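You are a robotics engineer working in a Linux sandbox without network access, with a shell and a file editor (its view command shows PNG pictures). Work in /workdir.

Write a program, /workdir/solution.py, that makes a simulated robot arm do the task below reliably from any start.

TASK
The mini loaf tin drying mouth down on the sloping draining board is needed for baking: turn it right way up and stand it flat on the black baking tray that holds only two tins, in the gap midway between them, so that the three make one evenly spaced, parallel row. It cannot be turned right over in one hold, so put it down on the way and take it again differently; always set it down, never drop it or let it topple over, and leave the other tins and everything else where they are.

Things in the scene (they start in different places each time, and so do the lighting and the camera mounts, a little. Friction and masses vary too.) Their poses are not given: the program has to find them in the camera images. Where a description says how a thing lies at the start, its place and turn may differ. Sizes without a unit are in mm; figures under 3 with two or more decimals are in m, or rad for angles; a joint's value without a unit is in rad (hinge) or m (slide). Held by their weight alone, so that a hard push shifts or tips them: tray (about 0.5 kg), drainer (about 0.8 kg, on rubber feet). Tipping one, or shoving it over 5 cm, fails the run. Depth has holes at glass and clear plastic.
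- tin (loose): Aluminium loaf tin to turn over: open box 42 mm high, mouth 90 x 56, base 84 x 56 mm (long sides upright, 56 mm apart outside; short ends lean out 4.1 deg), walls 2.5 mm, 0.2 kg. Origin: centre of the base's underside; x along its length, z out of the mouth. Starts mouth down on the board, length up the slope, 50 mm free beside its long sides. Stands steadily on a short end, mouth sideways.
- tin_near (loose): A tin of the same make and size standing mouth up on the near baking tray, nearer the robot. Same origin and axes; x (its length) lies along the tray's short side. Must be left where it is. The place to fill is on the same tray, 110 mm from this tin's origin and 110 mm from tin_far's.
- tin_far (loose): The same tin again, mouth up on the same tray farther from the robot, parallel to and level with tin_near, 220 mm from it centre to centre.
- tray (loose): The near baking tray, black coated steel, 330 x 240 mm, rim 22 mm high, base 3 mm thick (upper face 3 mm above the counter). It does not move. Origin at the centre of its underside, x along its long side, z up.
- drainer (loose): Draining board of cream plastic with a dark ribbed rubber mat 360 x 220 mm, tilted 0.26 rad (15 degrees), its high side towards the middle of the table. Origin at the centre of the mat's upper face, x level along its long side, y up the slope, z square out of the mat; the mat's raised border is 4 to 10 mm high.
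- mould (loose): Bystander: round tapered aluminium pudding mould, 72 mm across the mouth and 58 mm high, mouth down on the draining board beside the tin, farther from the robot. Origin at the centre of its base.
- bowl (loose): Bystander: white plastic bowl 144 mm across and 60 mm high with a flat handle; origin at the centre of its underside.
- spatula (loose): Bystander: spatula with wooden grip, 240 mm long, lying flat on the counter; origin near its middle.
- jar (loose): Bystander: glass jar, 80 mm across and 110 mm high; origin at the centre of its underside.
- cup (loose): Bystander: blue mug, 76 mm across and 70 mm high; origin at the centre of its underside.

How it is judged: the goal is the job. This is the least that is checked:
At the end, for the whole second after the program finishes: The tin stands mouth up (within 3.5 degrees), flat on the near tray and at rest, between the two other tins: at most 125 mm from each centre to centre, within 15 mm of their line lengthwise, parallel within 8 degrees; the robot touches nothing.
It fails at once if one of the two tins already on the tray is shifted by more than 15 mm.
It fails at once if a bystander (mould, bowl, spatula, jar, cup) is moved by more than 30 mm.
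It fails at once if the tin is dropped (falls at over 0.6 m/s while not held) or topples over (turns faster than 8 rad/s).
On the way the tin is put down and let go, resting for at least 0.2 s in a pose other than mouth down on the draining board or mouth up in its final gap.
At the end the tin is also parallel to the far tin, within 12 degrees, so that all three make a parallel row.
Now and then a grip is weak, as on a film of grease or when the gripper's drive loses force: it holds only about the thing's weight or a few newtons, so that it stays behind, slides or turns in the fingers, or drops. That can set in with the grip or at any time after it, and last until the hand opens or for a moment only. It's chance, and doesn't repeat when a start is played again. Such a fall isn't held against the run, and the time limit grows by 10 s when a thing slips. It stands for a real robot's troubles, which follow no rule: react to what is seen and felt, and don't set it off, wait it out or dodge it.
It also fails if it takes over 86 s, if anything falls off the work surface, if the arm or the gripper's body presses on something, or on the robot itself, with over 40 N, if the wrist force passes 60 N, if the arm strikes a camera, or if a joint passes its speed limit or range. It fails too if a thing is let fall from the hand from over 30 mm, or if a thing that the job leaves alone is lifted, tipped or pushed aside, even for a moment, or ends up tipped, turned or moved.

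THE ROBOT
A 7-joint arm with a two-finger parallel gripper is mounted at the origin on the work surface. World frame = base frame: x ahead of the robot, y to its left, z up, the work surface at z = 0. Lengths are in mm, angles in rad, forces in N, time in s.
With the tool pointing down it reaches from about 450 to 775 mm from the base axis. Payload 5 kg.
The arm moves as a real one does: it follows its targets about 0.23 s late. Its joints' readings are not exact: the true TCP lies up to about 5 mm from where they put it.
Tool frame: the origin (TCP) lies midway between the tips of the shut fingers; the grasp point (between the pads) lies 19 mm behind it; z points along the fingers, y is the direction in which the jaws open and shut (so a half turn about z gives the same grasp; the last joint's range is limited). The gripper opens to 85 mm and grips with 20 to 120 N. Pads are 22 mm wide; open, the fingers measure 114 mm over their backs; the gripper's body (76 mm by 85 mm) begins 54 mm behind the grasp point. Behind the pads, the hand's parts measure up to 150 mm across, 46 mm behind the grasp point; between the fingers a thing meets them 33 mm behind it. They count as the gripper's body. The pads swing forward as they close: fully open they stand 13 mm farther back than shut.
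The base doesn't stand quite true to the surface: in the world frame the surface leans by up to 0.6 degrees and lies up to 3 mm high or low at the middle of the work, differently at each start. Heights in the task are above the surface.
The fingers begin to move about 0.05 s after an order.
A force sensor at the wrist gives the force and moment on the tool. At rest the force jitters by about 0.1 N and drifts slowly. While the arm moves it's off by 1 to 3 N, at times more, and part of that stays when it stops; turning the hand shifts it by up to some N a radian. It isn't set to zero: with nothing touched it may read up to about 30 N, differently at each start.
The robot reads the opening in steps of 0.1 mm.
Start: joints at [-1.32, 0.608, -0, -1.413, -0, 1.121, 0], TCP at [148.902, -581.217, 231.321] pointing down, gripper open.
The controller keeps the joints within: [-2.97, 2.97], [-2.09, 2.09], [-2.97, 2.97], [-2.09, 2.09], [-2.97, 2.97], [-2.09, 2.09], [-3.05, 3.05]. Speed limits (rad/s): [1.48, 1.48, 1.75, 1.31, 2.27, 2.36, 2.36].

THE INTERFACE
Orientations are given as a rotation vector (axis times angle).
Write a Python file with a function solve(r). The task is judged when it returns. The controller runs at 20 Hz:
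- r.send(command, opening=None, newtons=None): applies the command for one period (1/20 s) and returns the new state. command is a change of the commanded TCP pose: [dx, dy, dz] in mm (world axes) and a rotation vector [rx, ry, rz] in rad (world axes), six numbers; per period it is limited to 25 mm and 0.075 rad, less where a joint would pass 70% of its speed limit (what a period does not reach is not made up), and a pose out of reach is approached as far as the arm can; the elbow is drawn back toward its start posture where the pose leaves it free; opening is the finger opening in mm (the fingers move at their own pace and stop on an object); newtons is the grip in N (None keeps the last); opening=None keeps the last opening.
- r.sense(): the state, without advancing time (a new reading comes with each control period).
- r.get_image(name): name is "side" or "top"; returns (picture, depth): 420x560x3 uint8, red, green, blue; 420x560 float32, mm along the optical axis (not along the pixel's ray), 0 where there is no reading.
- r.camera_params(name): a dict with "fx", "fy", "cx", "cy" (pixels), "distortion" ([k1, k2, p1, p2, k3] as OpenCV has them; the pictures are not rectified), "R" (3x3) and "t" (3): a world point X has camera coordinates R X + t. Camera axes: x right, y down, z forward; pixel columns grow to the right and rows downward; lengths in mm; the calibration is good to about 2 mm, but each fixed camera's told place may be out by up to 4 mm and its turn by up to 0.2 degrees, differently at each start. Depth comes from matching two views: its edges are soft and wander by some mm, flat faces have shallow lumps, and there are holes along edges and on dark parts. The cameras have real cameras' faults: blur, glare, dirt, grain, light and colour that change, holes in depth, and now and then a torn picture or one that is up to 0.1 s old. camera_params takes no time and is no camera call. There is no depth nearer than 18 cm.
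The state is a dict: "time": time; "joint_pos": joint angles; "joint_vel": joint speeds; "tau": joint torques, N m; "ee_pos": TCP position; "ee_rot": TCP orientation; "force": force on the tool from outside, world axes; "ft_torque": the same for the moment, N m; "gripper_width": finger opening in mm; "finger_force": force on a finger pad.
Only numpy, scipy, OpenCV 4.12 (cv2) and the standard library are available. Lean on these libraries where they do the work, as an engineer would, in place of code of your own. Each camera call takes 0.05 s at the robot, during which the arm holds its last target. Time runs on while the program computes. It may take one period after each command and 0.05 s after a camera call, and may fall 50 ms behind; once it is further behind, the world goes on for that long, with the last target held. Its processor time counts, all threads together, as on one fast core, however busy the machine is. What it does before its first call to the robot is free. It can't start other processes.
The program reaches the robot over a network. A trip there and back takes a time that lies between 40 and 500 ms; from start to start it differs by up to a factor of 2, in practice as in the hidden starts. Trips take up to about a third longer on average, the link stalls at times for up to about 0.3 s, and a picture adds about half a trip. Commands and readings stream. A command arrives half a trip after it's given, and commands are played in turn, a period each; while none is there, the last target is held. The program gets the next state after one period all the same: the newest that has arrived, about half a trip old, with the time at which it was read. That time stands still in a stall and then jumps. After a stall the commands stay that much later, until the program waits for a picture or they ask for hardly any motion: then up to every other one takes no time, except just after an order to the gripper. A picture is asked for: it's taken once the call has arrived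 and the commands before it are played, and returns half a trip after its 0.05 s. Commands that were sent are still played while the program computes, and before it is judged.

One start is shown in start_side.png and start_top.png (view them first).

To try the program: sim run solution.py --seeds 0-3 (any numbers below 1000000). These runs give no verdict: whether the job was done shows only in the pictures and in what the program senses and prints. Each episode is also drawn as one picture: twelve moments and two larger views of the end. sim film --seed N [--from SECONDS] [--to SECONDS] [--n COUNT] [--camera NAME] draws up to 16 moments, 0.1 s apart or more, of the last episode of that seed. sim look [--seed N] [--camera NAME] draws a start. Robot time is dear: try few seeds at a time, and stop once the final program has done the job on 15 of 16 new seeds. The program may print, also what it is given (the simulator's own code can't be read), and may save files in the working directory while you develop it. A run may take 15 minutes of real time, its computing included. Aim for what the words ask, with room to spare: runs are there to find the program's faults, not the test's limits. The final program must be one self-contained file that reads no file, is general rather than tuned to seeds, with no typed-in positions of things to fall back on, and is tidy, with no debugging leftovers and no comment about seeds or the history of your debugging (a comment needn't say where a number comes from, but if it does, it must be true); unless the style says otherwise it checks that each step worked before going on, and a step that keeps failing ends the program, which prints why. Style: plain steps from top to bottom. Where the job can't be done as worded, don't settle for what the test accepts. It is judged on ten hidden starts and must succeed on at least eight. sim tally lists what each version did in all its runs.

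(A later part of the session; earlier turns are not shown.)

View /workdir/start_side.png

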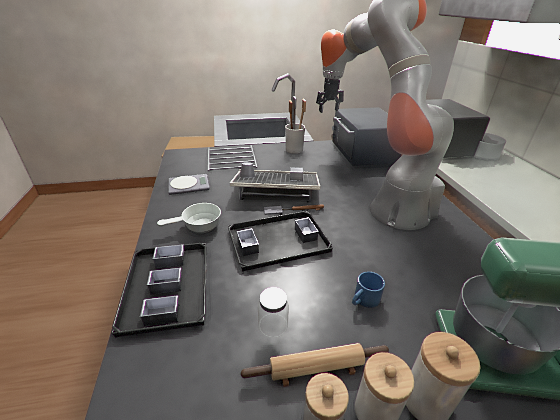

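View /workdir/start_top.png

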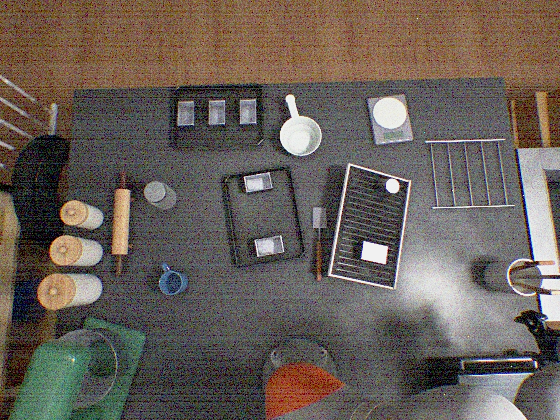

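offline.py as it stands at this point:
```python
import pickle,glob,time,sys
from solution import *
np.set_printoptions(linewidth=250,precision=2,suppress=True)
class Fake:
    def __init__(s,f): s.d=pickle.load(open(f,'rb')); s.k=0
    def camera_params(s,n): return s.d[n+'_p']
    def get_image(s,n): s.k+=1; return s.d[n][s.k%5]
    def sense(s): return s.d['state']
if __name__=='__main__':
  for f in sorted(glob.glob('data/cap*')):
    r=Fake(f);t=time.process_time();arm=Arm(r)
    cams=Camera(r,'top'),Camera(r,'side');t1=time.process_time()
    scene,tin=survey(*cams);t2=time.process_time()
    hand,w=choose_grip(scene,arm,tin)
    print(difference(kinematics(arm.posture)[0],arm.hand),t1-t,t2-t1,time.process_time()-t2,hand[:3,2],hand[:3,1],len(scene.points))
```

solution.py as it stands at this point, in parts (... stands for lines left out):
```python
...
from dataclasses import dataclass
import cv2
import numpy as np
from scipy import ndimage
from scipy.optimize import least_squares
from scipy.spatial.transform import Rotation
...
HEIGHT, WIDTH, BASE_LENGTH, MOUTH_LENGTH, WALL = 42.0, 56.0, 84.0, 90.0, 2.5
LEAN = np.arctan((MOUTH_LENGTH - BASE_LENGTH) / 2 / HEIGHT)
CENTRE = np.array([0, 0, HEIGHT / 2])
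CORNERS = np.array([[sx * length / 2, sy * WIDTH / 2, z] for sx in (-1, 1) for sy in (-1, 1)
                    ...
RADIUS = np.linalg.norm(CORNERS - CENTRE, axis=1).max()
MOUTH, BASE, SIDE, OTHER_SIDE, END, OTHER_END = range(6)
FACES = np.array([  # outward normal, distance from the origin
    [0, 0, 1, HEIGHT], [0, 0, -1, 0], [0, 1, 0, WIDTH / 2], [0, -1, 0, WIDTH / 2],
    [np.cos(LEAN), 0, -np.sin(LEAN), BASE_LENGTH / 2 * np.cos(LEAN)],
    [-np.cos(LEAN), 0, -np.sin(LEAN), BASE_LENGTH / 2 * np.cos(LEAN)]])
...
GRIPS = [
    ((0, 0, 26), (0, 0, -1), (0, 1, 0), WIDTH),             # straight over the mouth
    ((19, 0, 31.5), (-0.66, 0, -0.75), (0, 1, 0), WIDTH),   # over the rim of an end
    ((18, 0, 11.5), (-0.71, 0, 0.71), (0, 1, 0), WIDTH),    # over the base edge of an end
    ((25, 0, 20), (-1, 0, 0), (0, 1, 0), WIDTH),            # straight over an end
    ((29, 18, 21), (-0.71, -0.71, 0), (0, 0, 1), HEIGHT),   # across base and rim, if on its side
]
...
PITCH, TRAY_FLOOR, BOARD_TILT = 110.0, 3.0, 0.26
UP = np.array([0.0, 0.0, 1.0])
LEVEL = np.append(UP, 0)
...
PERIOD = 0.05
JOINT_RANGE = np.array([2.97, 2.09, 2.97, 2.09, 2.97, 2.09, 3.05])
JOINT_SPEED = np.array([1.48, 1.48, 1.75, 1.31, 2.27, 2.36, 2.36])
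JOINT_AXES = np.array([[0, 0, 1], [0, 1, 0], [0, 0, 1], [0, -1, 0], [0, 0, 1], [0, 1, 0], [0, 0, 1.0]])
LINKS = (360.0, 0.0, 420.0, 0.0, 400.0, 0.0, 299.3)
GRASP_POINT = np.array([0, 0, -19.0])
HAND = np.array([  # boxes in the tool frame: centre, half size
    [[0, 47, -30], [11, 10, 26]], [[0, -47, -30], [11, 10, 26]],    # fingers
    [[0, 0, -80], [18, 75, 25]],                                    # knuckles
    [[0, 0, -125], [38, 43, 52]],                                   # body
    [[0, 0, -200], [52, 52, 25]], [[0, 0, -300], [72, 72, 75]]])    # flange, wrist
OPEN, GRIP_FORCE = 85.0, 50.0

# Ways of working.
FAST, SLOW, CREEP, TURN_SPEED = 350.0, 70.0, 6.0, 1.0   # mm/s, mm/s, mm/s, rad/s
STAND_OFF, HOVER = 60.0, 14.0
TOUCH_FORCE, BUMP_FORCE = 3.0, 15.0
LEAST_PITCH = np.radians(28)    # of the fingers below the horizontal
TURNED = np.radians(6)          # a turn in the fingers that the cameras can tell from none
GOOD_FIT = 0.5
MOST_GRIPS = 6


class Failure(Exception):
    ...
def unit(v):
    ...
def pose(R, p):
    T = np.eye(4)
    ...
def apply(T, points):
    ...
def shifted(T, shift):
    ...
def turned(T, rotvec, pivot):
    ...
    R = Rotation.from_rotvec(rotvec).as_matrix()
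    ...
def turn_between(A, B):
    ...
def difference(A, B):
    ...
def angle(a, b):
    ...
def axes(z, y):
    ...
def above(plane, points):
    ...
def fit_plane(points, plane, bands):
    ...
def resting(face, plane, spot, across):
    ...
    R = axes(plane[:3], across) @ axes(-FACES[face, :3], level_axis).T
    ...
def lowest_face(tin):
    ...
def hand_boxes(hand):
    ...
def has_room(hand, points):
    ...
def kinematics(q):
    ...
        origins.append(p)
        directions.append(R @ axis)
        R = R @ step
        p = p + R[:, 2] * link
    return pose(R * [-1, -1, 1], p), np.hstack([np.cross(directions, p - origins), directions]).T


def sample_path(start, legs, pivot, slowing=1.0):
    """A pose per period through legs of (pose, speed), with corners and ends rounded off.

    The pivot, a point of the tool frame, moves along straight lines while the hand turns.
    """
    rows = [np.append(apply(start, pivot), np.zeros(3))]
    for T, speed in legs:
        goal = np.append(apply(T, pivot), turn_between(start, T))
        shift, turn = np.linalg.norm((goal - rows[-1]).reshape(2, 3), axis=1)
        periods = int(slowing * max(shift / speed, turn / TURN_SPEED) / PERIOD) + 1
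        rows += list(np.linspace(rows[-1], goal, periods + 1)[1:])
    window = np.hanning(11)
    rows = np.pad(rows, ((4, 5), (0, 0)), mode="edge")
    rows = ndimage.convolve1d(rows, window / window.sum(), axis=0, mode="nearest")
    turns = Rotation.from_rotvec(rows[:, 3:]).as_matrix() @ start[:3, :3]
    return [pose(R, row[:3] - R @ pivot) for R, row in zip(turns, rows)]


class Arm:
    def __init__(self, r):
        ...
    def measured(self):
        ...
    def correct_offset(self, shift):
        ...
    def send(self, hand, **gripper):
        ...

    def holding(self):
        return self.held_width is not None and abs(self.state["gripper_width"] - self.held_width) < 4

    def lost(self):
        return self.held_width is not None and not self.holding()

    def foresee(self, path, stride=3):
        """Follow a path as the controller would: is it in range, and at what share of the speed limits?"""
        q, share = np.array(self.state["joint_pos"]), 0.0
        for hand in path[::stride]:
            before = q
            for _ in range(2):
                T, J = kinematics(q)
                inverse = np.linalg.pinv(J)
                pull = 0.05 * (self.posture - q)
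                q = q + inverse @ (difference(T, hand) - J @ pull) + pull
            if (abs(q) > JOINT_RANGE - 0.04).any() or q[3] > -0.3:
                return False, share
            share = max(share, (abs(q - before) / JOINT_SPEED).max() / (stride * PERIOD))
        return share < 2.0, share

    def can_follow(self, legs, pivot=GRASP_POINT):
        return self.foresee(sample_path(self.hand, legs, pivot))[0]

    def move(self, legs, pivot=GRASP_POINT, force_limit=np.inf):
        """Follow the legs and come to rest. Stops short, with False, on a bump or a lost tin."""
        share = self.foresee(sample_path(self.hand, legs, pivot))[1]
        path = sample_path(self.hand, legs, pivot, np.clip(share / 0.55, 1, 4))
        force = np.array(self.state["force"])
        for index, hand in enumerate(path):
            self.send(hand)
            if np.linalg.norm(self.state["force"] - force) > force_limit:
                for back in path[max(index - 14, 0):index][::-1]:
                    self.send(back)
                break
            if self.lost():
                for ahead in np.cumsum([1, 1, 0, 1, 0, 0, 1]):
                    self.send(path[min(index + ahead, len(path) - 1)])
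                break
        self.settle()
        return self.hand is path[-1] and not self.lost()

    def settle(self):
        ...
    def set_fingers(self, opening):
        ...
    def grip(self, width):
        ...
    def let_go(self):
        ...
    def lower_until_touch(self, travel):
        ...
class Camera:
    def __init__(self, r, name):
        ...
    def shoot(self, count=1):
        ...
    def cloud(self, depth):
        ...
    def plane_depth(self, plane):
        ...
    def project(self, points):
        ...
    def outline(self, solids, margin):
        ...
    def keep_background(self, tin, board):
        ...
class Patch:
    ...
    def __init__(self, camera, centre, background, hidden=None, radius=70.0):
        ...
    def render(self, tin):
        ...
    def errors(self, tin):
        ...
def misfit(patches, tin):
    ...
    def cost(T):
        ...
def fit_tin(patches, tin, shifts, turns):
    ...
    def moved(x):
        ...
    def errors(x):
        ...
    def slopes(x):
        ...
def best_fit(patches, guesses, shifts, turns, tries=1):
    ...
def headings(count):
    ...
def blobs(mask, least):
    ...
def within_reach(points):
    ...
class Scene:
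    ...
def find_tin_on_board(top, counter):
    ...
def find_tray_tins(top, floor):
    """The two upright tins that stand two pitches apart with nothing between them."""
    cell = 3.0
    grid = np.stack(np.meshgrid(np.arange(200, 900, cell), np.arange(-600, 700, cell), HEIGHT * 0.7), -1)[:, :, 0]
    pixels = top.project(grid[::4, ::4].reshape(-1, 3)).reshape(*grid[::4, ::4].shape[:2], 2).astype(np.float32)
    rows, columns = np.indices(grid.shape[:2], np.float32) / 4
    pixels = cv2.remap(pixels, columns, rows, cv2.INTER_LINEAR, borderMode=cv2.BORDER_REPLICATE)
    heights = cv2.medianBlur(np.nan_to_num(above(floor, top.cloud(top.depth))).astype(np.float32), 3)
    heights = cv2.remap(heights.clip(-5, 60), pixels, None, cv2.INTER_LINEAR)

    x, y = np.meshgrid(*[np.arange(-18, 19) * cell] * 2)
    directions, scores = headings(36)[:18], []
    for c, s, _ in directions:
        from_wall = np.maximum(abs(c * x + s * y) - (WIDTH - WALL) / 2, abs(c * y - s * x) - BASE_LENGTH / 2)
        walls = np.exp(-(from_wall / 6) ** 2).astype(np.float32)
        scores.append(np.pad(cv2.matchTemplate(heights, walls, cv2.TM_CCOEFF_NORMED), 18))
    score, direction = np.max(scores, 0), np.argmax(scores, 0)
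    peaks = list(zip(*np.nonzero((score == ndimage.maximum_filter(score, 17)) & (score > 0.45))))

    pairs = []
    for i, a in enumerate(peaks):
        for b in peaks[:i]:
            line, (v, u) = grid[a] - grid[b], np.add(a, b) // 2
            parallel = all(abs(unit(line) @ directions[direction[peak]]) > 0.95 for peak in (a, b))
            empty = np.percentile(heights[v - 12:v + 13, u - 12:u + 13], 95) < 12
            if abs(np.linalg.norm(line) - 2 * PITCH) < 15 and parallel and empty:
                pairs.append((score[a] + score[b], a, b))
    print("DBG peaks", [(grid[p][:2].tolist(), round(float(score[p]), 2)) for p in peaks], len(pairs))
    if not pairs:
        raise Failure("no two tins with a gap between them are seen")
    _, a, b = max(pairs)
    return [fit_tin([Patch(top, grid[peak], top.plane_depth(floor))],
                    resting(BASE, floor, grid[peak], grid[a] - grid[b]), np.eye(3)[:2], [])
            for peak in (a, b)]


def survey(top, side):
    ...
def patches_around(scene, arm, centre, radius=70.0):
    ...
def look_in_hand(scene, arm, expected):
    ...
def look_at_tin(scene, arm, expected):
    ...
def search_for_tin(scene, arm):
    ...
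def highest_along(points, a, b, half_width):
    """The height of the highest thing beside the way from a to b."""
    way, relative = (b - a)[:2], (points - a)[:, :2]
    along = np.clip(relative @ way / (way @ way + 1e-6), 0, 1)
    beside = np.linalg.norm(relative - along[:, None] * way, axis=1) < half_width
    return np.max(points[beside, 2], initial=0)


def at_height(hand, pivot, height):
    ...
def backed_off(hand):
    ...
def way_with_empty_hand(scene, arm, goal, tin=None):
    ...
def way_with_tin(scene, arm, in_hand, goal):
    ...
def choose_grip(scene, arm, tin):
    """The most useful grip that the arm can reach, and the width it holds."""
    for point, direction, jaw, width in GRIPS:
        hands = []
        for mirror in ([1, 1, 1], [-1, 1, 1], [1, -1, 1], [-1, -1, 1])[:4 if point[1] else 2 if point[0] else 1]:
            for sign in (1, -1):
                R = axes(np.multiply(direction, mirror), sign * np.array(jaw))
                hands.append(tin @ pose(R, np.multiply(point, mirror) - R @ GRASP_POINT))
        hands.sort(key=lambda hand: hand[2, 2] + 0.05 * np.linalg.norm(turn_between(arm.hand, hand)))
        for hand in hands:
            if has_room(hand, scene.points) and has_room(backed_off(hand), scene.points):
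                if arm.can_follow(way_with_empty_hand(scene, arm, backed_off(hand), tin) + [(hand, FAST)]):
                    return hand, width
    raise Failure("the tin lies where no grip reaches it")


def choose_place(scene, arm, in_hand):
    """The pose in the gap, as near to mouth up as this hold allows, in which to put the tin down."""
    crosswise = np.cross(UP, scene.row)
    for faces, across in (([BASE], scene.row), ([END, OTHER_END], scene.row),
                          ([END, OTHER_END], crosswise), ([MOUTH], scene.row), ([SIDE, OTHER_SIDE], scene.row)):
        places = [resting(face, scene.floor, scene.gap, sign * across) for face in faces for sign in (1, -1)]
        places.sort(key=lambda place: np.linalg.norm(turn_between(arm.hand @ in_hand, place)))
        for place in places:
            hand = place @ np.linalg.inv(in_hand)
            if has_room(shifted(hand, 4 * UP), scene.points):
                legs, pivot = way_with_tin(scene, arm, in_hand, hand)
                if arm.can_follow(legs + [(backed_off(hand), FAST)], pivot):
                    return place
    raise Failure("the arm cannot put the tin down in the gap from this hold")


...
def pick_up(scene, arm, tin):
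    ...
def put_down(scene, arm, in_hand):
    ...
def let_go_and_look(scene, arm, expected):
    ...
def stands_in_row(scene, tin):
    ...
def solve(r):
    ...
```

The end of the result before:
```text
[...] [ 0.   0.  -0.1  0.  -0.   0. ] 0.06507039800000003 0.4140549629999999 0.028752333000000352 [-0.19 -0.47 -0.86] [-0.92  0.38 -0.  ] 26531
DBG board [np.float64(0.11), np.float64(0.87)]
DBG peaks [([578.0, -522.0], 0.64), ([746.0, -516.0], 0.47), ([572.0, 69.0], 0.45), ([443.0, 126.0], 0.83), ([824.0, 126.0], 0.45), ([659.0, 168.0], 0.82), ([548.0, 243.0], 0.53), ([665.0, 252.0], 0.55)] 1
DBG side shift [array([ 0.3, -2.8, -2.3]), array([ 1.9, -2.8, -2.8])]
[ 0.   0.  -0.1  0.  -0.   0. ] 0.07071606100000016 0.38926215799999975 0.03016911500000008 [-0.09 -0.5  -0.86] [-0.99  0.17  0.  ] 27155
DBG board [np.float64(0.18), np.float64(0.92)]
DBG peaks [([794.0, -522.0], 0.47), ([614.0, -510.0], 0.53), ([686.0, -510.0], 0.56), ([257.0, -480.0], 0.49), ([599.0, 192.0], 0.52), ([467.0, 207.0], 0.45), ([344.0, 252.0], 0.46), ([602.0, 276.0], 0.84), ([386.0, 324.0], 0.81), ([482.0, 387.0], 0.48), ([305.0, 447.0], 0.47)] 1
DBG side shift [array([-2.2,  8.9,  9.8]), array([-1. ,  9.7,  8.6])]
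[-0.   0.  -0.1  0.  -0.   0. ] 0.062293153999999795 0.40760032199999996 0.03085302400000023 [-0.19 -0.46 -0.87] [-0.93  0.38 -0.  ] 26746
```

```bash
cd /workdir; sed -i 's/299.3)/299.4)/; s/(score > 0.45)/(score > 0.6)/' solution.py; cat > exp3.py <<'E'
from offline import *
for f in sorted(glob.glob('data/cap*')):
    r=Fake(f);arm=Arm(r)
    scene,tin=survey(Camera(r,'top'),Camera(r,'side'))
    print(tin[:3,3],scene.gap)
    point,direction,jaw,width=GRIPS[2]
    for m in ([1,1,1],[-1,1,1]):
        R=axes(np.multiply(direction,m),jaw);hand=tin@pose(R,np.multiply(point,m)-R@GRASP_POINT)
        if hand[2,2]>-.7: continue
        for h in (hand,backed_off(hand)):
            local=apply(np.linalg.inv(h),scene.points);w=apply(h,np.array([0,0,-299.4]))
            print([int((abs(local-c)<hf+2).all(1).sum()) for c,hf in HAND],w,np.linalg.norm(w-[0,0,360]))
E
OMP_NUM_THREADS=1 python exp3.py | grep -v DBG
```

```text
[ 564.25 -320.15  103.72] [569.44 211.07   7.32]
[0, 0, 0, 0, 0, 0] [ 581.65 -160.05  339.77] 603.6062293519931
[0, 0, 0, 0, 0, 0] [ 585.11 -130.14  391.67] 600.2467148405004
[ 491.59 -359.44  105.13] [490.72 262.25  10.06]
[0, 0, 0, 0, 0, 0] [ 478.24 -199.04  341.25] 518.3454531672962
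[0, 0, 0, 0, 0, 0] [ 475.77 -169.06  393.16] 506.00627312043684
[ 406.13 -214.69   97.47] [540.68 177.53   2.94]
[0, 0, 0, 0, 0, 0] [400.7  -54.53 334.07] 405.2252893901752
[0, 0, 0, 0, 0, 0] [399.98 -24.6  386.06] 401.57900450246314
[ 478.42 -333.45  111.2 ] [527.77 178.83   5.44]
[0, 0, 0, 0, 0, 0] [ 539.42 -183.84  346.9 ] 570.035707600881
[0, 0, 0, 0, 0, 0] [ 550.81 -155.84  398.73] 573.7427397700952
[ 406.74 -282.81  101.02] [550.94 146.17   1.99]
[0, 0, 0, 0, 0, 0] [ 435.28 -123.7   336.66] 453.119334766123
[0, 0, 0, 0, 0, 0] [440.65 -93.94 388.48] 451.4510952077952
[ 415.91 -164.03  109.69] [492.11 297.59   7.91]
[0, 0, 0, 0, 0, 0] [476.17 -14.85 345.85] 476.616172284694
[0, 0, 0, 0, 0, 0] [487.43  13.04 397.77] 489.06321633977154
```

```bash
cd /workdir; sed -i 's/LEAST_PITCH = np.radians(28)/LEAST_PITCH = np.radians(25)/' solution.py
cat > harness_tail.py <<'E'

import pickle as _pk
_solve = solve
class _Log:
    def __init__(s, r): s.r=r; s.states=[]; s.cmds=[]; s.imgs=[]
    def send(s,c,**k):
        st=s.r.send(c,**k); s.states.append(st); s.cmds.append((np.array(c),k)); return st
    def sense(s): return s.r.sense()
    def camera_params(s,n): return s.r.camera_params(n)
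    def get_image(s,n):
        a=s.r.get_image(n); s.imgs.append((n,len(s.states),a)); return a
def solve(r):
    L=_Log(r); s0=r.sense()
    try: _solve(L)
    finally:
        p={n:r.camera_params(n) for n in ('top','side')}
        key=int(abs(p['top']['t'][0])*1000)
        print('log',key,'end',round(r.sense()['time'],1))
        _pk.dump(dict(s0=s0,states=L.states,cmds=L.cmds,imgs=L.imgs,p=p),open('data/log_%d.pkl'%key,'wb'))
E
cat > go.sh <<'E'
cat solution.py $2 harness_tail.py > logged.py; sim run logged.py --seeds $1
E
time sh go.sh 0; ls pics
```

```text
seed 0: stopped at 106.01 s: out of time (106.01 s, 2.45 s of it while the program computed)
  peaks (forces smoothed over 0.04 s; joint_speed as a share of its limit): {'wrist_N': 31.16, 'joint_speed': 0.54}
  printed:
    DBG board [np.float64(0.09), np.float64(0.85)]
    DBG peaks [([548.0, 114.0], 0.61), ([596.0, 222.0], 0.87), ([389.0, 309.0], 0.79)] 1
    DBG side shift [array([4.1, 0.5, 4.1]), array([ 4.8, -0.1,  4.2])]
    DBG tin [ 491. -359.  105.] gap [491. 263.  10.] [-0.92  0.39  0.  ]
    DBG in hand 23.2 0.48 [ 2.1  2.6 -2.3] 1.1
    DBG  again 0.48 [ 2.   2.6 -2.4] 1.1
    DBG touch 27.3 0.4
    DBG in hand 27.3 0.42 [ 2.4  1.5 -0.3] 2.4
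    DBG  again 0.42 [ 2.5  1.9 -0.2] 3.0
    DBG at rest 30.6 0.26 [-0.2 -4.1  0. ] 1.3
    DBG in hand 37.8 0.37 [ 1.3  2.5 -0.2] 0.8
    DBG  again 0.37 [ 1.3  2.5 -0.2] 0.8
    DBG touch 41.8 0.0
    DBG in hand 41.8 0.36 [ 0.6  1.8 -0.6] 3.1
    DBG  again 0.36 [ 1.6  4.2 -0.3] 6.6
    DBG at rest 45.0 0.26 [ 1.3 -0.2  0. ] 0.8
    DBG in hand 52.3 0.43 [ 1.8  1.9 -5.8] 6.3
    DBG  again 0.43 [ 1.6  1.7 -5.9] 5.9
    DBG touch 56.0 0.0
    DBG in hand 56.0 0.39 [-0.7 -0.2 -0.4] 6.2
    DBG  again 0.39 [-0.7 -0.2 -0.4] 6.2
    DBG at rest 59.3 0.34 [-1.7 -2.6  0. ] -2.6
    DBG in hand 66.4 0.43 [ 1.1  2.7 -0.7] 2.5
    DBG  again 0.43 [ 1.1  2.7 -0.7] 2.5
    DBG touch 70.4 0.3
    DBG in hand 70.4 0.4 [ 1.2  0.5 -0.2] 2.6
    DBG  again 0.4 [ 1.2  0.5 -0.2] 2.6
    DBG at rest 73.5 0.31 [-0.6 -2.   0. ] 4.7
    DBG in hand 80.9 0.37 [  0.9   1.8 -15.8] 4.6
    DBG  again 0.37 [  0.9   1.8 -15.8] 4.6
    DBG search [496. 269.  62.] [np.float64(1.07), np.float64(0.99), np.float64(0.87), np.float64(0.42)] 0.35 10.0
    DBG in hand 96.5 0.45 [1.7 4.8 0.3] -6.2
    DBG  again 0.45 [1.7 4.8 0.3] -6.2
    The tin has turned in the fingers.
    DBG in hand 99.2 0.42 [-1.4 -3.5 -0.3] -1.5
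    DBG  again 0.41 [-1.4 -3.5 -0.4] -1.5
    DBG touch 102.6 -3.2
    DBG in hand 102.6 0.44 [1.3 3.6 2.3] 5.0
    DBG  again 0.44 [1.3 3.7 2.5] 4.6
seed 0 drawn, picture: /workdir/pics/film_7_0.png
1 run
film_7_0.png

real	4m59.671s
user	0m0.060s
sys	0m0.004s
```

View /workdir/pics/film_7_0.png

```bash
cd /workdir; python -c "import matplotlib" ; cat > dump.py <<'E'
import pickle,sys,numpy as np
from scipy.spatial.transform import Rotation as Ro
np.set_printoptions(linewidth=250,precision=1,suppress=True,floatmode='fixed')
d=pickle.load(open('data/log_%s.pkl'%sys.argv[1],'rb'));a,b,k=float(sys.argv[2]),float(sys.argv[3]),int(sys.argv[4])
for i,(s,c) in enumerate(zip(d['states'],d['cmds'])):
    if a<=s['time']<=b and i%k==0:
        z=Ro.from_rotvec(s['ee_rot']).as_matrix()[:,2]
        print('%.2f'%s['time'],c[0][:3],s['ee_pos'],(z*100).round().astype(int),'F',s['force'],'M',(s['ft_torque']*100).round().astype(int),'w%.1f f%.0f'%(s['gripper_width'],s['finger_force']),(s['joint_pos']*100).round().astype(int) if k>3 else '')
E
python dump.py 24825 0 46 10
```

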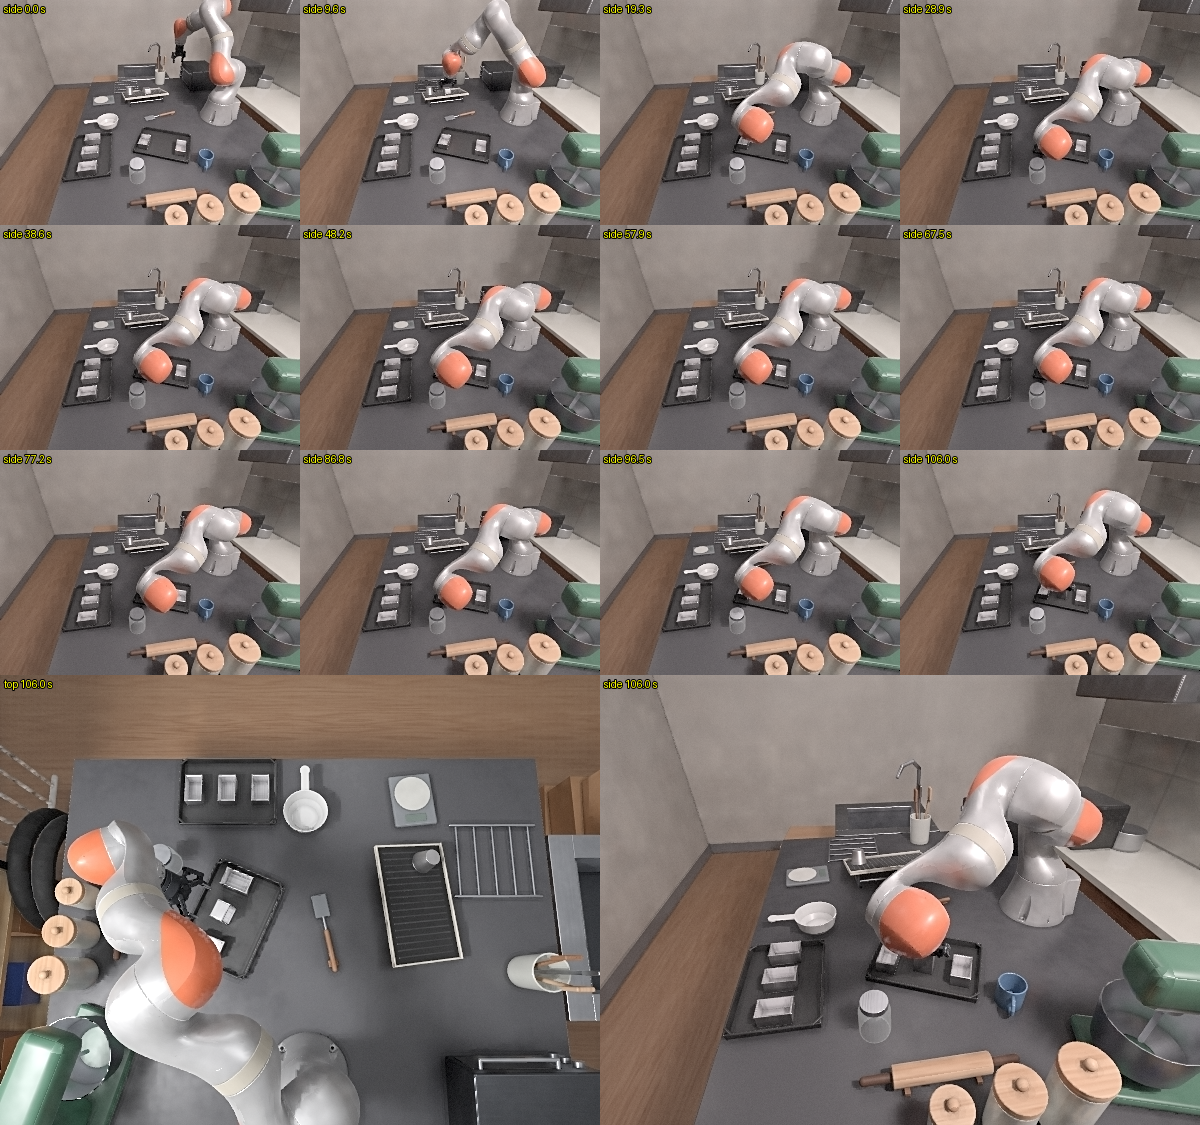

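```text
Traceback (most recent call last):
  File "<string>", line 1, in <module>
    import matplotlib
ModuleNotFoundError: No module named 'matplotlib'
Traceback (most recent call last):
  File "/workdir/dump.py", line 4, in <module>
    d=pickle.load(open('data/log_%s.pkl'%sys.argv[1],'rb'));a,b,k=float(sys.argv[2]),float(sys.argv[3]),int(sys.argv[4])
                  ~~~~^^^^^^^^^^^^^^^^^^^^^^^^^^^^^^^^^^^^
FileNotFoundError: [Errno 2] No such file or directory: 'data/log_24825.pkl'
```

```bash
cd /workdir; cat > edit1.py <<'E'
s=open('solution.py').read()
def rep(a,b):
    global s
    assert s.count(a)==1,a
    s=s.replace(a,b)
def between(a,b,new):
    global s
    i=s.index(a);j=s.index(b,i);s=s[:i]+new+s[j:]
between('def sample_path','class Arm','''def polar(points):
    """Points as distance from the base axis, bearing and height."""
    x, y, z = np.transpose(points)
    return np.transpose([np.hypot(x, y), np.arctan2(y, x), z])


def sample_path(start, legs, pivot, long_way, slowing):
    """A pose per period through legs of (pose, speed), with corners and ends rounded off.

    The pivot, a point of the tool frame, moves on arcs about the base. Meanwhile the fingers swing
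    straight to their new direction and the hand twists about them, the short or the long way round.
    """
    rows = [np.append(polar(apply(start, pivot)), np.zeros(4))]
    for T, speed in legs:
        normal = np.cross(start[:3, 2], T[:3, 2])
        swing = normal / (np.linalg.norm(normal) + 1e-12) * angle(start[:3, 2], T[:3, 2])
        twist = turn_between(turned(start, swing, pivot), T) @ T[:3, 2]
        if long_way and abs(twist) > 1:
            twist -= np.copysign(2 * np.pi, twist)
        goal = np.concatenate([polar(apply(T, pivot)), swing, [twist]])
        change = goal - rows[-1]
        duration = max(np.linalg.norm(change[:3] * [1, goal[0], 1]) / speed, np.linalg.norm(change[3:]) / TURN_SPEED)
        rows += list(np.linspace(rows[-1], goal, int(slowing * duration / PERIOD) + 2)[1:])
    window = np.hanning(9)
    rows = ndimage.convolve1d(np.pad(rows, ((2, 3), (0, 0)), "edge"), window / window.sum(), axis=0, mode="nearest")
    turns = (Rotation.from_rotvec(rows[:, 3:6]) * Rotation.from_matrix(start[:3, :3])
             * Rotation.from_rotvec(rows[:, 6:] * UP)).as_matrix()
    return [pose(R, [radius * np.cos(bearing), radius * np.sin(bearing), z] - R @ pivot)
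            for R, (radius, bearing, z) in zip(turns, rows[:, :3])]


''')
between('    def foresee','        force = np.array','''    def speed_share(self, path, stride=3):
        """The share of the joints' speed limits that a path takes; infinite if it leaves their range."""
        q, share = np.array(self.state["joint_pos"]), 0.0
        for hand in path[::-stride][::-1]:
            before = q
            for _ in range(2):
                T, J = kinematics(q)
                pull = 0.05 * (self.posture - q)
                q = q + np.linalg.pinv(J) @ (difference(T, hand) - J @ pull) + pull
            if (abs(q) > JOINT_RANGE - 0.02).any() or q[3] > -0.3:
                return np.inf
            share = max(share, (abs(q - before) / JOINT_SPEED).max() / (stride * PERIOD))
        return share

    def plan(self, legs, pivot=GRASP_POINT):
        """A path through the legs that the joints can follow, or None."""
        for long_way in (False, True):
            share = self.speed_share(sample_path(self.hand, legs, pivot, long_way, 1.0))
            if share < 1.5:
                return sample_path(self.hand, legs, pivot, long_way, max(share / 0.6, 1.0))
        return None

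    def move(self, legs, pivot=GRASP_POINT, force_limit=np.inf):
        """Follow the legs and come to rest. Stops short, with False, on a bump or a lost tin."""
        path = self.plan(legs, pivot) or sample_path(self.hand, legs, pivot, False, 2.0)
''')
between('    def can_follow','    def move','') if 'def can_follow' in s else None
s=s.replace('arm.can_follow(','arm.plan(')
rep('''    way, relative = (b - a)[:2], (points - a)[:, :2]
''','''    a, b = polar(a), polar(b)
    scale = [1, (a[0] + b[0]) / 2]
    way, relative = (b - a)[:2] * scale, (polar(points) - a)[:, :2] * scale
''')
between('    crosswise = ','        places = [','''    x, y, _ = scene.gap
    options = [([BASE], scene.row)]
    # With its width pointing at the base, the arm reaches a tin on end from both of its other sides.
    options += [([END, OTHER_END], across) for across in ([x, y, 0], [x - y, x + y, 0], [x + y, y - x, 0], [-y, x, 0])]
    options += [([MOUTH], [x, y, 0]), ([SIDE, OTHER_SIDE], [x, y, 0])]
    for faces, across in options:
''')
rep('sign * across) for face','sign * unit(across)) for face')
rep('350.0, 70.0, 6.0, 1.0','400.0, 80.0, 6.0, 1.3')
rep('STAND_OFF, HOVER = 60.0','STAND_OFF, HOVER = 55.0')
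open('solution.py','w').write(s)
E
python edit1.py
python - <<'E'
s=open('/workdir/harness_tail.py').read()
s=s.replace("st=s.r.send(c,**k);","st=s.r.send(c,**k)\n        if st['time']>84: raise Failure('harness time')\n       ")
open('/workdir/harness_tail.py','w').write(s)
E
cat > plan_test.py <<'E'
from offline import *
import solution as S, builtins
S.print=lambda *a:None
def run(arm,legs,pivot=GRASP_POINT):
    path=arm.plan(legs,pivot)
    if path is None: raise Failure('no path')
    q=np.array(arm.state['joint_pos'])
    for hand in path[::-2][::-1]:
        for _ in range(2):
            T,J=kinematics(q);pull=.033*(arm.posture-q);q=q+np.linalg.pinv(J)@(difference(T,hand)-J@pull)+pull
    arm.state=dict(arm.state,joint_pos=q);arm.hand=path[-1]
    return len(path)*.05
def play(scene,arm,tin):
    out=[]
    for k in range(4):
        hand,w=choose_grip(scene,arm,tin);t1=run(arm,way_with_empty_hand(scene,arm,backed_off(hand),tin));run(arm,[(hand,SLOW)]);z1=hand[:3,2]
        ih=np.linalg.inv(hand)@tin
        place=choose_place(scene,arm,ih)
        t2=run(arm,*way_with_tin(scene,arm,ih,place@np.linalg.inv(ih)))
        out.append('%s %.1f -> %s %.1f f%d'%(z1.round(1),t1,arm.hand[:3,2].round(1),t2,lowest_face(place)))
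        run(arm,[(backed_off(arm.hand),SLOW)]);tin=place
        if lowest_face(place)==BASE: break
    return out
if __name__=='__main__':
  for f in sorted(glob.glob('data/cap*')):
    r=Fake(f);arm=Arm(r)
    scene,tin=survey(Camera(r,'top'),Camera(r,'side'))
    t=time.process_time();print(f,play(scene,arm,tin),time.process_time()-t)
E
OMP_NUM_THREADS=1 python plan_test.py
```

```text
data/cap_13303.pkl ['[-0.1 -0.5 -0.9] 3.1 -> [-0.3  0.7 -0.7] 4.9 f5', '[ 0.2 -0.7 -0.7] 2.7 -> [-0.1  0.7 -0.7] 3.9 f1'] 0.4549849910000001
data/cap_24825.pkl ['[ 0.  -0.5 -0.9] 3.1 -> [-0.4  0.7 -0.7] 5.2 f5', '[ 0.3 -0.6 -0.7] 2.8 -> [-0.2 -0.6 -0.8] 3.5 f1'] 0.3457968829999998
data/cap_31705.pkl ['[-0.1  0.9 -0.5] 2.9 -> [ 0.2 -0.7 -0.7] 9.1 f4', '[-0.2  0.7 -0.7] 2.8 -> [-0.4 -0.5 -0.8] 2.9 f1'] 0.5333694449999999
data/cap_34896.pkl ['[-0.2 -0.5 -0.9] 3.3 -> [-0.2  0.7 -0.7] 4.8 f4', '[ 0.2 -0.7 -0.7] 2.8 -> [-0.1  0.7 -0.8] 4.0 f1'] 0.4120919770000002
data/cap_38350.pkl ['[-0.1 -0.5 -0.9] 3.6 -> [-0.2  0.7 -0.7] 4.8 f4', '[ 0.2 -0.7 -0.7] 2.9 -> [-0.1  0.7 -0.8] 3.8 f1'] 0.2501717139999995
data/cap_45053.pkl ['[-0.2 -0.5 -0.9] 3.9 -> [-0.4  0.6 -0.6] 4.9 f4', '[ 0.4 -0.6 -0.7] 2.7 -> [ 0.1  0.6 -0.7] 5.9 f1'] 0.3562213159999992
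```

```bash
cd /workdir; time sh go.sh 0-1; python dump.py 24825 0 46 10
```

```text
seed 0: ran (71.03 s, 1.04 s of it while the program computed)
  peaks (forces smoothed over 0.04 s; joint_speed as a share of its limit): {'wrist_N': 33.15, 'joint_speed': 0.63}
  printed:
    DBG board [np.float64(0.09), np.float64(0.86)]
    DBG peaks [([548.0, 114.0], 0.65), ([596.0, 222.0], 0.86), ([389.0, 306.0], 0.78)] 1
    DBG side shift [array([ 3.7, -0.5,  4.3]), array([4.6, 0. , 3.7])]
    DBG tin [ 492. -359.  105.] gap [491. 263.  10.] [-0.93  0.38  0.  ]
    DBG in hand 18.9 0.19 [6.3 5.6 0.2] -1.9
    DBG touch 22.5 -0.8
    DBG in hand 22.5 0.23 [-0.8  0.3  0.8] -1.3
    DBG at rest 25.5 0.19 [-2.8  3.6  0. ] 0.7
    DBG in hand 39.1 0.6 [-4.7 -4.9 -2.5] -1.3
    DBG  again 0.6 [-4.7 -4.9 -2.5] -1.3
    DBG touch 43.8 1.6
    DBG in hand 43.8 0.74 [-0.2  0.6 -0.7] -1.9
    DBG  again 0.74 [-0.2  0.6 -0.8] -1.9
    DBG at rest 46.8 0.52 [-0.  -0.1  0. ] -0.1
    DBG search [493. 264.  32.] [np.float64(1.88), np.float64(0.46), np.float64(2.11), np.float64(2.22)] 0.34 4.0
    DBG in hand 56.4 0.77 [1.  1.  5.3] 4.8
    DBG  again 0.77 [0.9 0.9 5.4] 4.6
    DBG search [494. 267.  33.] [np.float64(1.2), np.float64(0.37), np.float64(1.55), np.float64(1.91)] 0.35 2.0
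    Done: the tin stands mouth up in the row.
    log 24825 end 69.6
seed 1: stopped at 34.29 s: the force at the wrist passed 60 N (34.29 s, 0.24 s of it while the program computed)
  peaks (forces smoothed over 0.04 s; joint_speed as a share of its limit): {'wrist_N': 60.97, 'joint_speed': 0.63}
  printed:
    DBG board [np.float64(0.17), np.float64(0.94)]
    DBG peaks [([602.0, 276.0], 0.84), ([386.0, 324.0], 0.8)] 1
    DBG side shift [array([-2. , 10. ,  9.6]), array([-1.6,  7.8,  7.9])]
    DBG tin [ 417. -164.  110.] gap [492. 298.   8.] [-0.98  0.22  0.01]
    DBG in hand 17.1 0.17 [-0.3  9.1 -2.5] 0.6
    DBG touch 20.3 -3.0
    DBG in hand 20.3 0.21 [-0.6  0.6  2.9] 0.6
    DBG at rest 23.0 0.2 [0.7 1.7 0. ] -0.8
seed 0 drawn, picture: /workdir/pics/film_9_0.png
seed 1 drawn, picture: /workdir/pics/film_9_1.png
2 run
2.08 [-0.0  0.0  0.3] [ 148.9 -581.2  231.3] [   0    0 -100] F [  3.3   5.9 -10.0] M [21 -1  5] w85.3 f0 [-132   61    0 -141    0  112    0]
2.58 [0.6 0.2 8.0] [ 148.9 -581.1  235.5] [   0    0 -100] F [  2.9   5.9 -10.8] M [20 -2  6] w85.3 f0 [-132   60    0 -141    0  113    0]
3.08 [15.5  8.6  0.1] [ 157.5 -579.2  298.4] [   0   -1 -100] F [ 1.1  6.4 -8.0] M [19 11  8] w85.3 f0 [-130   54    0 -134    0  125    2]
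3.55 [12.0 12.6  0.1] [ 280.9 -525.6  314.2] [  1 -17 -99] F [  4.3   3.8 -12.1] M [42  1  8] w85.3 f0 [-104   43    1 -148   -9  108   37]
4.07 [ 0.3  0.5 -8.6] [ 420.1 -412.7  315.3] [  2 -38 -93] F [ 3.8  4.3 -8.0] M [71  0 10] w85.3 f0 [ -61   35   -2 -163  -36   94   99]
4.58 [ 0.0  0.0 -8.9] [ 486.3 -324.8  281.4] [  4 -50 -87] F [  4.1   6.0 -10.8] M [92  6 14] w85.3 f0 [ -30   40   -7 -171  -59   88  147]
5.08 [ 0.0  0.0 -1.4] [ 488.9 -321.0  196.3] [  4 -50 -86] F [  3.4   4.6 -12.5] M [90  7 13] w85.3 f0 [ -24   53  -13 -178  -65   71  161]
5.57 [0.0 0.0 0.0] [ 488.4 -320.6  133.9] [  4 -50 -86] F [  3.0   5.2 -10.9] M [92  8 13] w85.3 f0 [ -19   64  -20 -181  -69   59  170]
6.07 [0.0 0.0 0.0] [ 488.4 -320.6  129.8] [  4 -50 -86] F [  3.5   5.8 -10.6] M [91  7 13] w85.3 f0 [ -17   65  -22 -181  -67   57  170]
6.58 [0.0 0.0 0.0] [ 488.4 -320.6  129.8] [  4 -50 -86] F [  3.4   5.7 -10.9] M [92  7 14] w85.3 f0 [ -16   66  -25 -181  -65   57  168]
7.08 [0.0 0.0 0.0] [ 488.4 -320.6  129.8] [  4 -50 -86] F [  3.5   5.8 -10.8] M [91  5 13] w85.3 f0 [ -14   66  -26 -181  -63   56  167]
7.58 [0.0 0.0 0.0] [ 488.4 -320.6  129.8] [  4 -50 -86] F [  3.6   5.8 -10.8] M [92  6 13] w85.3 f0 [ -13   66  -28 -181  -61   56  165]
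8.07 [0.0 0.0 0.0] [ 488.4 -320.6  129.8] [  4 -50 -86] F [  3.7   6.0 -10.8] M [91  7 13] w85.3 f0 [ -12   66  -29 -181  -60   55  164]
8.57 [ 0.1 -1.9 -3.2] [ 488.4 -320.7  129.5] [  4 -50 -86] F [  3.6   5.8 -10.9] M [92  6 12] w85.3 f0 [ -11   66  -31 -181  -58   55  163]
9.08 [ 0.1 -0.6 -1.1] [ 489.5 -333.2  108.0] [  4 -50 -86] F [  2.3   4.8 -10.1] M [90  7 13] w85.3 f0 [ -12   72  -33 -179  -58   50  163]
9.57 [0.0 0.0 0.0] [ 490.2 -344.5   88.5] [  4 -50 -86] F [  3.7   5.6 -10.9] M [89  6 14] w85.3 f0 [ -13   77  -34 -178  -56   46  162]
10.07 [0.0 0.0 0.0] [ 490.5 -348.0   82.5] [  4 -50 -86] F [  3.2   5.6 -10.5] M [88  6 12] w85.3 f0 [ -12   78  -36 -177  -55   44  161]
10.57 [0.0 0.0 0.0] [ 490.5 -348.1   82.2] [  4 -50 -86] F [  3.3   5.4 -10.5] M [89  6 12] w85.3 f0 [ -12   79  -37 -177  -53   44  159]
11.07 [0.0 0.0 0.0] [ 490.5 -348.1   82.2] [  4 -50 -86] F [  3.3   5.6 -10.5] M [90  8 13] w85.3 f0 [ -11   79  -38 -177  -51   44  158]
11.57 [0.0 0.0 0.0] [ 490.5 -348.1   82.2] [  4 -50 -86] F [  3.4   5.6 -10.4] M [91  6 10] w85.3 f0 [ -10   79  -39 -177  -50   43  157]
12.04 [0.0 0.0 0.0] [ 490.5 -348.1   82.2] [  4 -50 -86] F [  3.4   5.5 -10.4] M [90  5 12] w85.3 f0 [ -10   79  -40 -177  -49   43  156]
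12.57 [0.0 0.0 0.0] [ 490.5 -348.1   82.2] [  4 -50 -86] F [  3.4   5.7 -10.5] M [90  6 13] w85.3 f0 [  -9   79  -40 -177  -48   43  155]
13.05 [0.0 0.0 0.0] [ 490.2 -348.3   82.3] [  4 -50 -86] F [ 0.6  5.0 -7.7] M [ 51  63 -22] w56.6 f1 [  -9   80  -41 -177  -47   43  154]
13.57 [0.0 0.0 3.8] [ 490.3 -348.3   82.5] [  4 -50 -86] F [-0.1  8.0  0.7] M [ 16 102 -33] w55.4 f50 [  -8   80  -41 -177  -46   43  154]
14.07 [0.0 0.0 3.9] [ 490.5 -348.1   96.7] [  4 -50 -86] F [  3.7   6.4 -12.1] M [119   9  12] w55.2 f53 [  -8   77  -41 -177  -45   45  151]
14.54 [4.7 8.1 1.6] [ 490.6 -348.1  132.3] [  4 -50 -86] F [  3.4   5.4 -13.1] M [121  10  11] w55.2 f53 [  -9   69  -41 -177  -44   52  147]
15.07 [ 4.2 14.2  0.2] [ 505.7 -322.0  166.1] [  1 -45 -89] F [  1.9   5.9 -11.7] M [101  10   9] w55.2 f53 [ -11   63  -33 -171  -39   68  139]
15.57 [ 0.6 14.4  0.2] [ 556.8 -193.9  169.7] [ -9 -21 -97] F [  2.8   4.0 -12.0] M [ 63 -19   8] w55.2 f53 [ -14   69  -12 -148  -17  102  124]
16.07 [-2.9 13.8  0.2] [577.2 -51.7 171.5] [-19   7 -98] F [  4.9   4.9 -11.4] M [ 12 -40   1] w55.2 f53 [ -14   77    4 -133    2  125  118]
16.57 [-6.2 12.4  0.1] [562.6  89.9 173.2] [-28  35 -90] F [  2.4   6.2 -11.3] M [-46 -56  -3] w55.2 f53 [ -14   82   20 -131   23  132  113]
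17.07 [ 0.0  0.0 -3.9] [515.7 218.2 174.6] [-34  59 -73] F [ 4.3  4.4 -9.7] M [-94 -64  -9] w55.2 f53 [ -16   85   36 -143   44  124  102]
17.57 [ 0.0  0.0 -3.9] [489.8 264.4 152.7] [-36  67 -65] F [  2.3   6.9 -12.3] M [-117  -66   -8] w55.2 f53 [ -16   91   42 -150   52  116   93]
18.07 [ 0.0  0.0 -3.2] [489.1 265.6 114.7] [-36  67 -65] F [  2.9   6.8 -10.8] M [-117  -66  -10] w55.2 f53 [ -16   97   40 -150   52  111   88]
18.57 [0.0 0.0 0.0] [489.0 265.6  78.7] [-36  67 -65] F [  2.3   6.1 -11.2] M [-120  -69  -10] w55.2 f53 [ -15  104   39 -148   52  108   85]
19.88 [-1.2 -1.1 -1.4] [488.9 265.6  72.3] [-36  67 -65] F [  2.9   5.6 -11.1] M [-117  -66   -9] w55.2 f53 [ -15  105   39 -148   52  107   84]
20.38 [0.0 0.0 0.0] [485.0 262.1  67.8] [-36  67 -65] F [  3.1   5.2 -11.2] M [-121  -67   -8] w55.2 f53 [ -15  105   39 -149   52  106   83]
20.87 [ 0.0  0.0 -0.3] [482.7 260.0  65.1] [-36  67 -65] F [  3.2   5.8 -11.1] M [-117  -68  -10] w55.2 f53 [ -16  106   39 -150   52  106   82]
21.37 [ 0.0  0.0 -0.3] [482.7 260.0  64.4] [-36  67 -65] F [  2.9   6.0 -10.8] M [-116  -66   -9] w55.2 f53 [ -16  106   39 -150   52  106   82]
21.88 [ 0.0  0.0 -0.3] [482.7 260.0  61.6] [-36  67 -65] F [  3.0   5.7 -11.1] M [-117  -68  -10] w55.2 f53 [ -16  106   39 -150   52  105   82]
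22.37 [0.0 0.0 0.0] [482.6 260.1  59.0] [-36  67 -65] F [2.2 4.1 1.6] M [16 21 15] w55.2 f54 [ -16  107   39 -149   52  105   81]
23.72 [0.0 0.0 0.0] [482.7 260.0  59.0] [-36  67 -65] F [ 2.7  5.9 -8.6] M [-83 -49  -7] w71.6 f0 [ -16  107   38 -149   52  105   81]
24.06 [ 2.0 -3.7  3.6] [482.7 260.0  59.0] [-36  67 -65] F [ 2.8  5.7 -8.8] M [-82 -47  -9] w85.0 f0 [ -16  107   38 -149   52  105   81]
24.72 [0.0 0.0 0.0] [486.0 254.2  64.8] [-36  67 -65] F [ 1.1  5.7 -9.4] M [-84 -49  -9] w85.0 f0 [ -16  106   38 -149   52  107   82]
25.22 [0.0 0.0 0.0] [500.7 226.5  91.5] [-36  67 -65] F [ 3.4  4.8 -7.8] M [-84 -48 -10] w85.0 f0 [ -20  102   37 -146   50  115   83]
26.49 [0.0 0.0 5.7] [502.2 223.1  94.8] [-36  67 -65] F [ 2.9  5.8 -8.4] M [-84 -48  -9] w85.0 f0 [ -20  102   37 -145   50  116   83]
26.92 [-0.9  2.0 -0.5] [502.3 223.1 109.7] [-36  67 -65] F [ 2.8  6.5 -9.8] M [-86 -51  -9] w85.0 f0 [ -20   99   37 -146   50  118   84]
27.48 [-0.9  1.8 -0.2] [499.3 229.8 139.4] [-31  58 -75] F [ 3.0  5.6 -8.2] M [-72 -46  -6] w85.0 f0 [ -13   86   34 -152   46  112   94]
27.99 [-1.1  1.8  0.2] [489.5 247.6 134.5] [-14  26 -95] F [ 2.9  6.2 -9.2] M [-20 -21  -1] w85.0 f0 [  18   68   18 -163   24   90  124]
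28.42 [-1.2  1.7  0.3] [481.0 262.5 133.5] [   3   -6 -100] F [ 1.0  5.6 -8.6] M [25  5  7] w85.0 f0 [  56   64   -3 -166   -6   85  165]
28.99 [ 0.0  0.0 -2.3] [469.7 281.8 137.0] [ 25 -46 -85] F [ 4.1  5.8 -9.8] M [79 37 15] w85.0 f0 [ 100   76  -27 -158  -40  102  210]
29.49 [0.0 0.0 0.0] [464.2 291.7 113.9] [ 34 -60 -72] F [  2.4   6.7 -11.6] M [99 53 17] w85.0 f0 [ 113   92  -33 -151  -49  111  226]
29.98 [ 0.0 -0.1 -0.1] [464.0 292.0  99.4] [ 34 -61 -72] F [  3.2   6.1 -10.9] M [99 52 18] w85.0 f0 [ 114   95  -33 -150  -49  110  228]
30.50 [ 1.2 -2.3 -2.7] [464.4 291.3  98.2] [ 34 -61 -72] F [  3.2   5.9 -10.9] M [97 53 17] w85.0 f0 [ 114   95  -34 -151  -49  109  228]
30.99 [ 0.4 -0.8 -0.9] [472.6 277.1  81.4] [ 34 -61 -72] F [  2.7   6.0 -10.0] M [98 51 18] w85.0 f0 [ 112   97  -34 -152  -50  105  228]
31.49 [0.0 0.0 0.0] [480.3 262.9  64.9] [ 34 -61 -72] F [  2.3   5.6 -10.4] M [100  53  18] w85.0 f0 [ 110  100  -35 -154  -51  100  229]
31.82 [0.0 0.0 0.0] [482.4 259.1  60.4] [ 34 -61 -72] F [  3.4   5.8 -10.7] M [97 51 17] w85.0 f0 [ 110  101  -35 -154  -51   99  229]
32.48 [0.0 0.0 0.0] [482.7 258.5  59.7] [ 34 -61 -72] F [  3.0   5.8 -10.7] M [101  54  18] w69.3 f0 [ 110  101  -36 -154  -51   99  229]
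32.98 [0.0 0.0 2.5] [482.8 258.4  59.8] [ 34 -61 -72] F [ 2.4  5.9 -5.7] M [41 34 11] w55.1 f56 [ 110  101  -36 -154  -50   99  229]
33.47 [0.4 0.1 0.6] [482.6 258.5  67.0] [ 34 -61 -72] F [  2.7   6.2 -13.4] M [134  74  17] w55.1 f55 [ 110   99  -36 -154  -50   99  228]
33.99 [ 0.3  0.2 -0.3] [484.0 259.0  92.8] [ 30 -62 -73] F [  2.8   4.8 -12.2] M [130  64  14] w55.1 f55 [ 105   94  -31 -151  -51  108  206]
34.49 [ 0.0  0.2 -0.4] [487.7 260.6  92.2] [ 16 -63 -76] F [  2.3   5.2 -12.6] M [133  25  13] w55.8 f17 [  89   97  -15 -139  -51  124  142]
34.99 [-0.2  0.1 -0.2] [489.3 262.5  88.9] [  1 -64 -77] F [  0.8   3.9 -14.0] M [134  -4   2] w55.0 f61 [  76  102   -2 -125  -49  139   77]
35.48 [-0.1  0.0 -3.3] [488.0 264.1  86.0] [-14 -62 -77] F [  0.2   2.7 -10.7] M [128 -38  -2] w55.0 f61 [  66  109    9 -111  -46  154   13]
35.98 [ 0.0  0.0 -1.5] [486.1 264.8  74.4] [-24 -61 -76] F [  2.2   3.0 -10.7] M [122 -59  -3] w55.0 f61 [  62  116   13 -101  -43  163  -33]
36.48 [0.0 0.0 0.0] [485.8 264.8  44.0] [-25 -61 -76] F [  2.0   3.6 -11.7] M [126 -62  -5] w55.0 f61 [ 64 122   7 -99 -38 160 -38]
36.99 [0.0 0.0 0.0] [485.9 264.8  41.3] [-25 -61 -76] F [  1.7   3.7 -11.0] M [123 -61  -4] w55.0 f61 [ 66 122   2 -99 -34 159 -40]
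37.48 [0.0 0.0 0.0] [485.9 264.8  41.3] [-25 -61 -76] F [  1.6   3.5 -11.1] M [123 -61  -3] w55.0 f61 [ 68 122  -2 -99 -31 158 -41]
37.97 [0.0 0.0 0.0] [485.9 264.8  41.3] [-25 -61 -76] F [  1.5   3.5 -11.0] M [125 -62  -2] w55.0 f61 [ 69 122  -5 -99 -29 158 -43]
38.48 [0.0 0.0 0.0] [485.9 264.8  41.3] [-25 -61 -76] F [  1.7   3.6 -11.1] M [123 -60  -3] w55.0 f61 [ 71 122  -7 -99 -27 157 -44]
38.98 [0.0 0.0 0.0] [485.9 264.8  41.3] [-25 -61 -76] F [  1.9   3.6 -11.0] M [125 -60  -2] w55.0 f61 [ 71 122  -9 -99 -25 157 -44]
40.48 [ 0.3  0.3 -0.2] [485.9 264.9  41.2] [-25 -61 -76] F [  1.7   3.5 -11.0] M [123 -60  -4] w55.0 f61 [ 72 122 -11 -99 -24 157 -45]
40.96 [0.0 0.0 0.0] [490.0 269.1  37.3] [-25 -61 -76] F [  1.5   3.5 -11.1] M [125 -61  -3] w55.0 f61 [ 73 124 -11 -95 -23 158 -46]
41.47 [0.0 0.0 0.0] [490.6 269.7  36.8] [-25 -61 -76] F [  1.7   3.7 -11.1] M [125 -60  -3] w55.0 f61 [ 73 125 -12 -95 -22 158 -46]
41.97 [ 0.0  0.0 -0.3] [490.6 269.7  36.8] [-25 -61 -76] F [  1.7   3.6 -11.1] M [123 -62  -3] w55.0 f61 [ 73 125 -13 -95 -21 158 -47]
42.47 [ 0.0  0.0 -0.3] [490.6 269.7  35.4] [-25 -61 -76] F [  1.5   3.4 -11.3] M [124 -61  -3] w55.0 f61 [ 73 125 -14 -95 -21 158 -47]
42.98 [ 0.0  0.0 -0.3] [490.6 269.7  32.4] [-25 -61 -76] F [  1.7   3.8 -11.1] M [123 -61  -3] w55.0 f61 [ 74 125 -14 -95 -21 158 -47]
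43.48 [ 0.0  0.0 -0.3] [490.6 269.7  29.4] [-25 -61 -76] F [  1.7   3.7 -11.0] M [123 -62  -4] w55.0 f61 [ 74 126 -14 -94 -20 157 -47]
44.98 [0.0 0.0 0.0] [490.6 269.7  28.4] [-25 -61 -76] F [ 1.0  3.2 -7.8] M [ 75 -43 -10] w55.0 f62 [ 74 126 -15 -94 -20 157 -47]
45.49 [0.5 1.2 1.6] [490.6 269.7  28.3] [-25 -61 -76] F [ 1.6  3.4 -8.9] M [ 88 -46  -4] w85.0 f0 [ 74 126 -15 -94 -20 157 -47]
45.98 [0.8 2.1 2.6] [491.8 272.6  32.1] [-25 -61 -76] F [  1.7   2.7 -10.1] M [ 89 -48  -4] w85.0 f0 [ 74 126 -15 -93 -20 159 -47]

real	3m11.157s
user	0m0.060s
sys	0m0.004s
```

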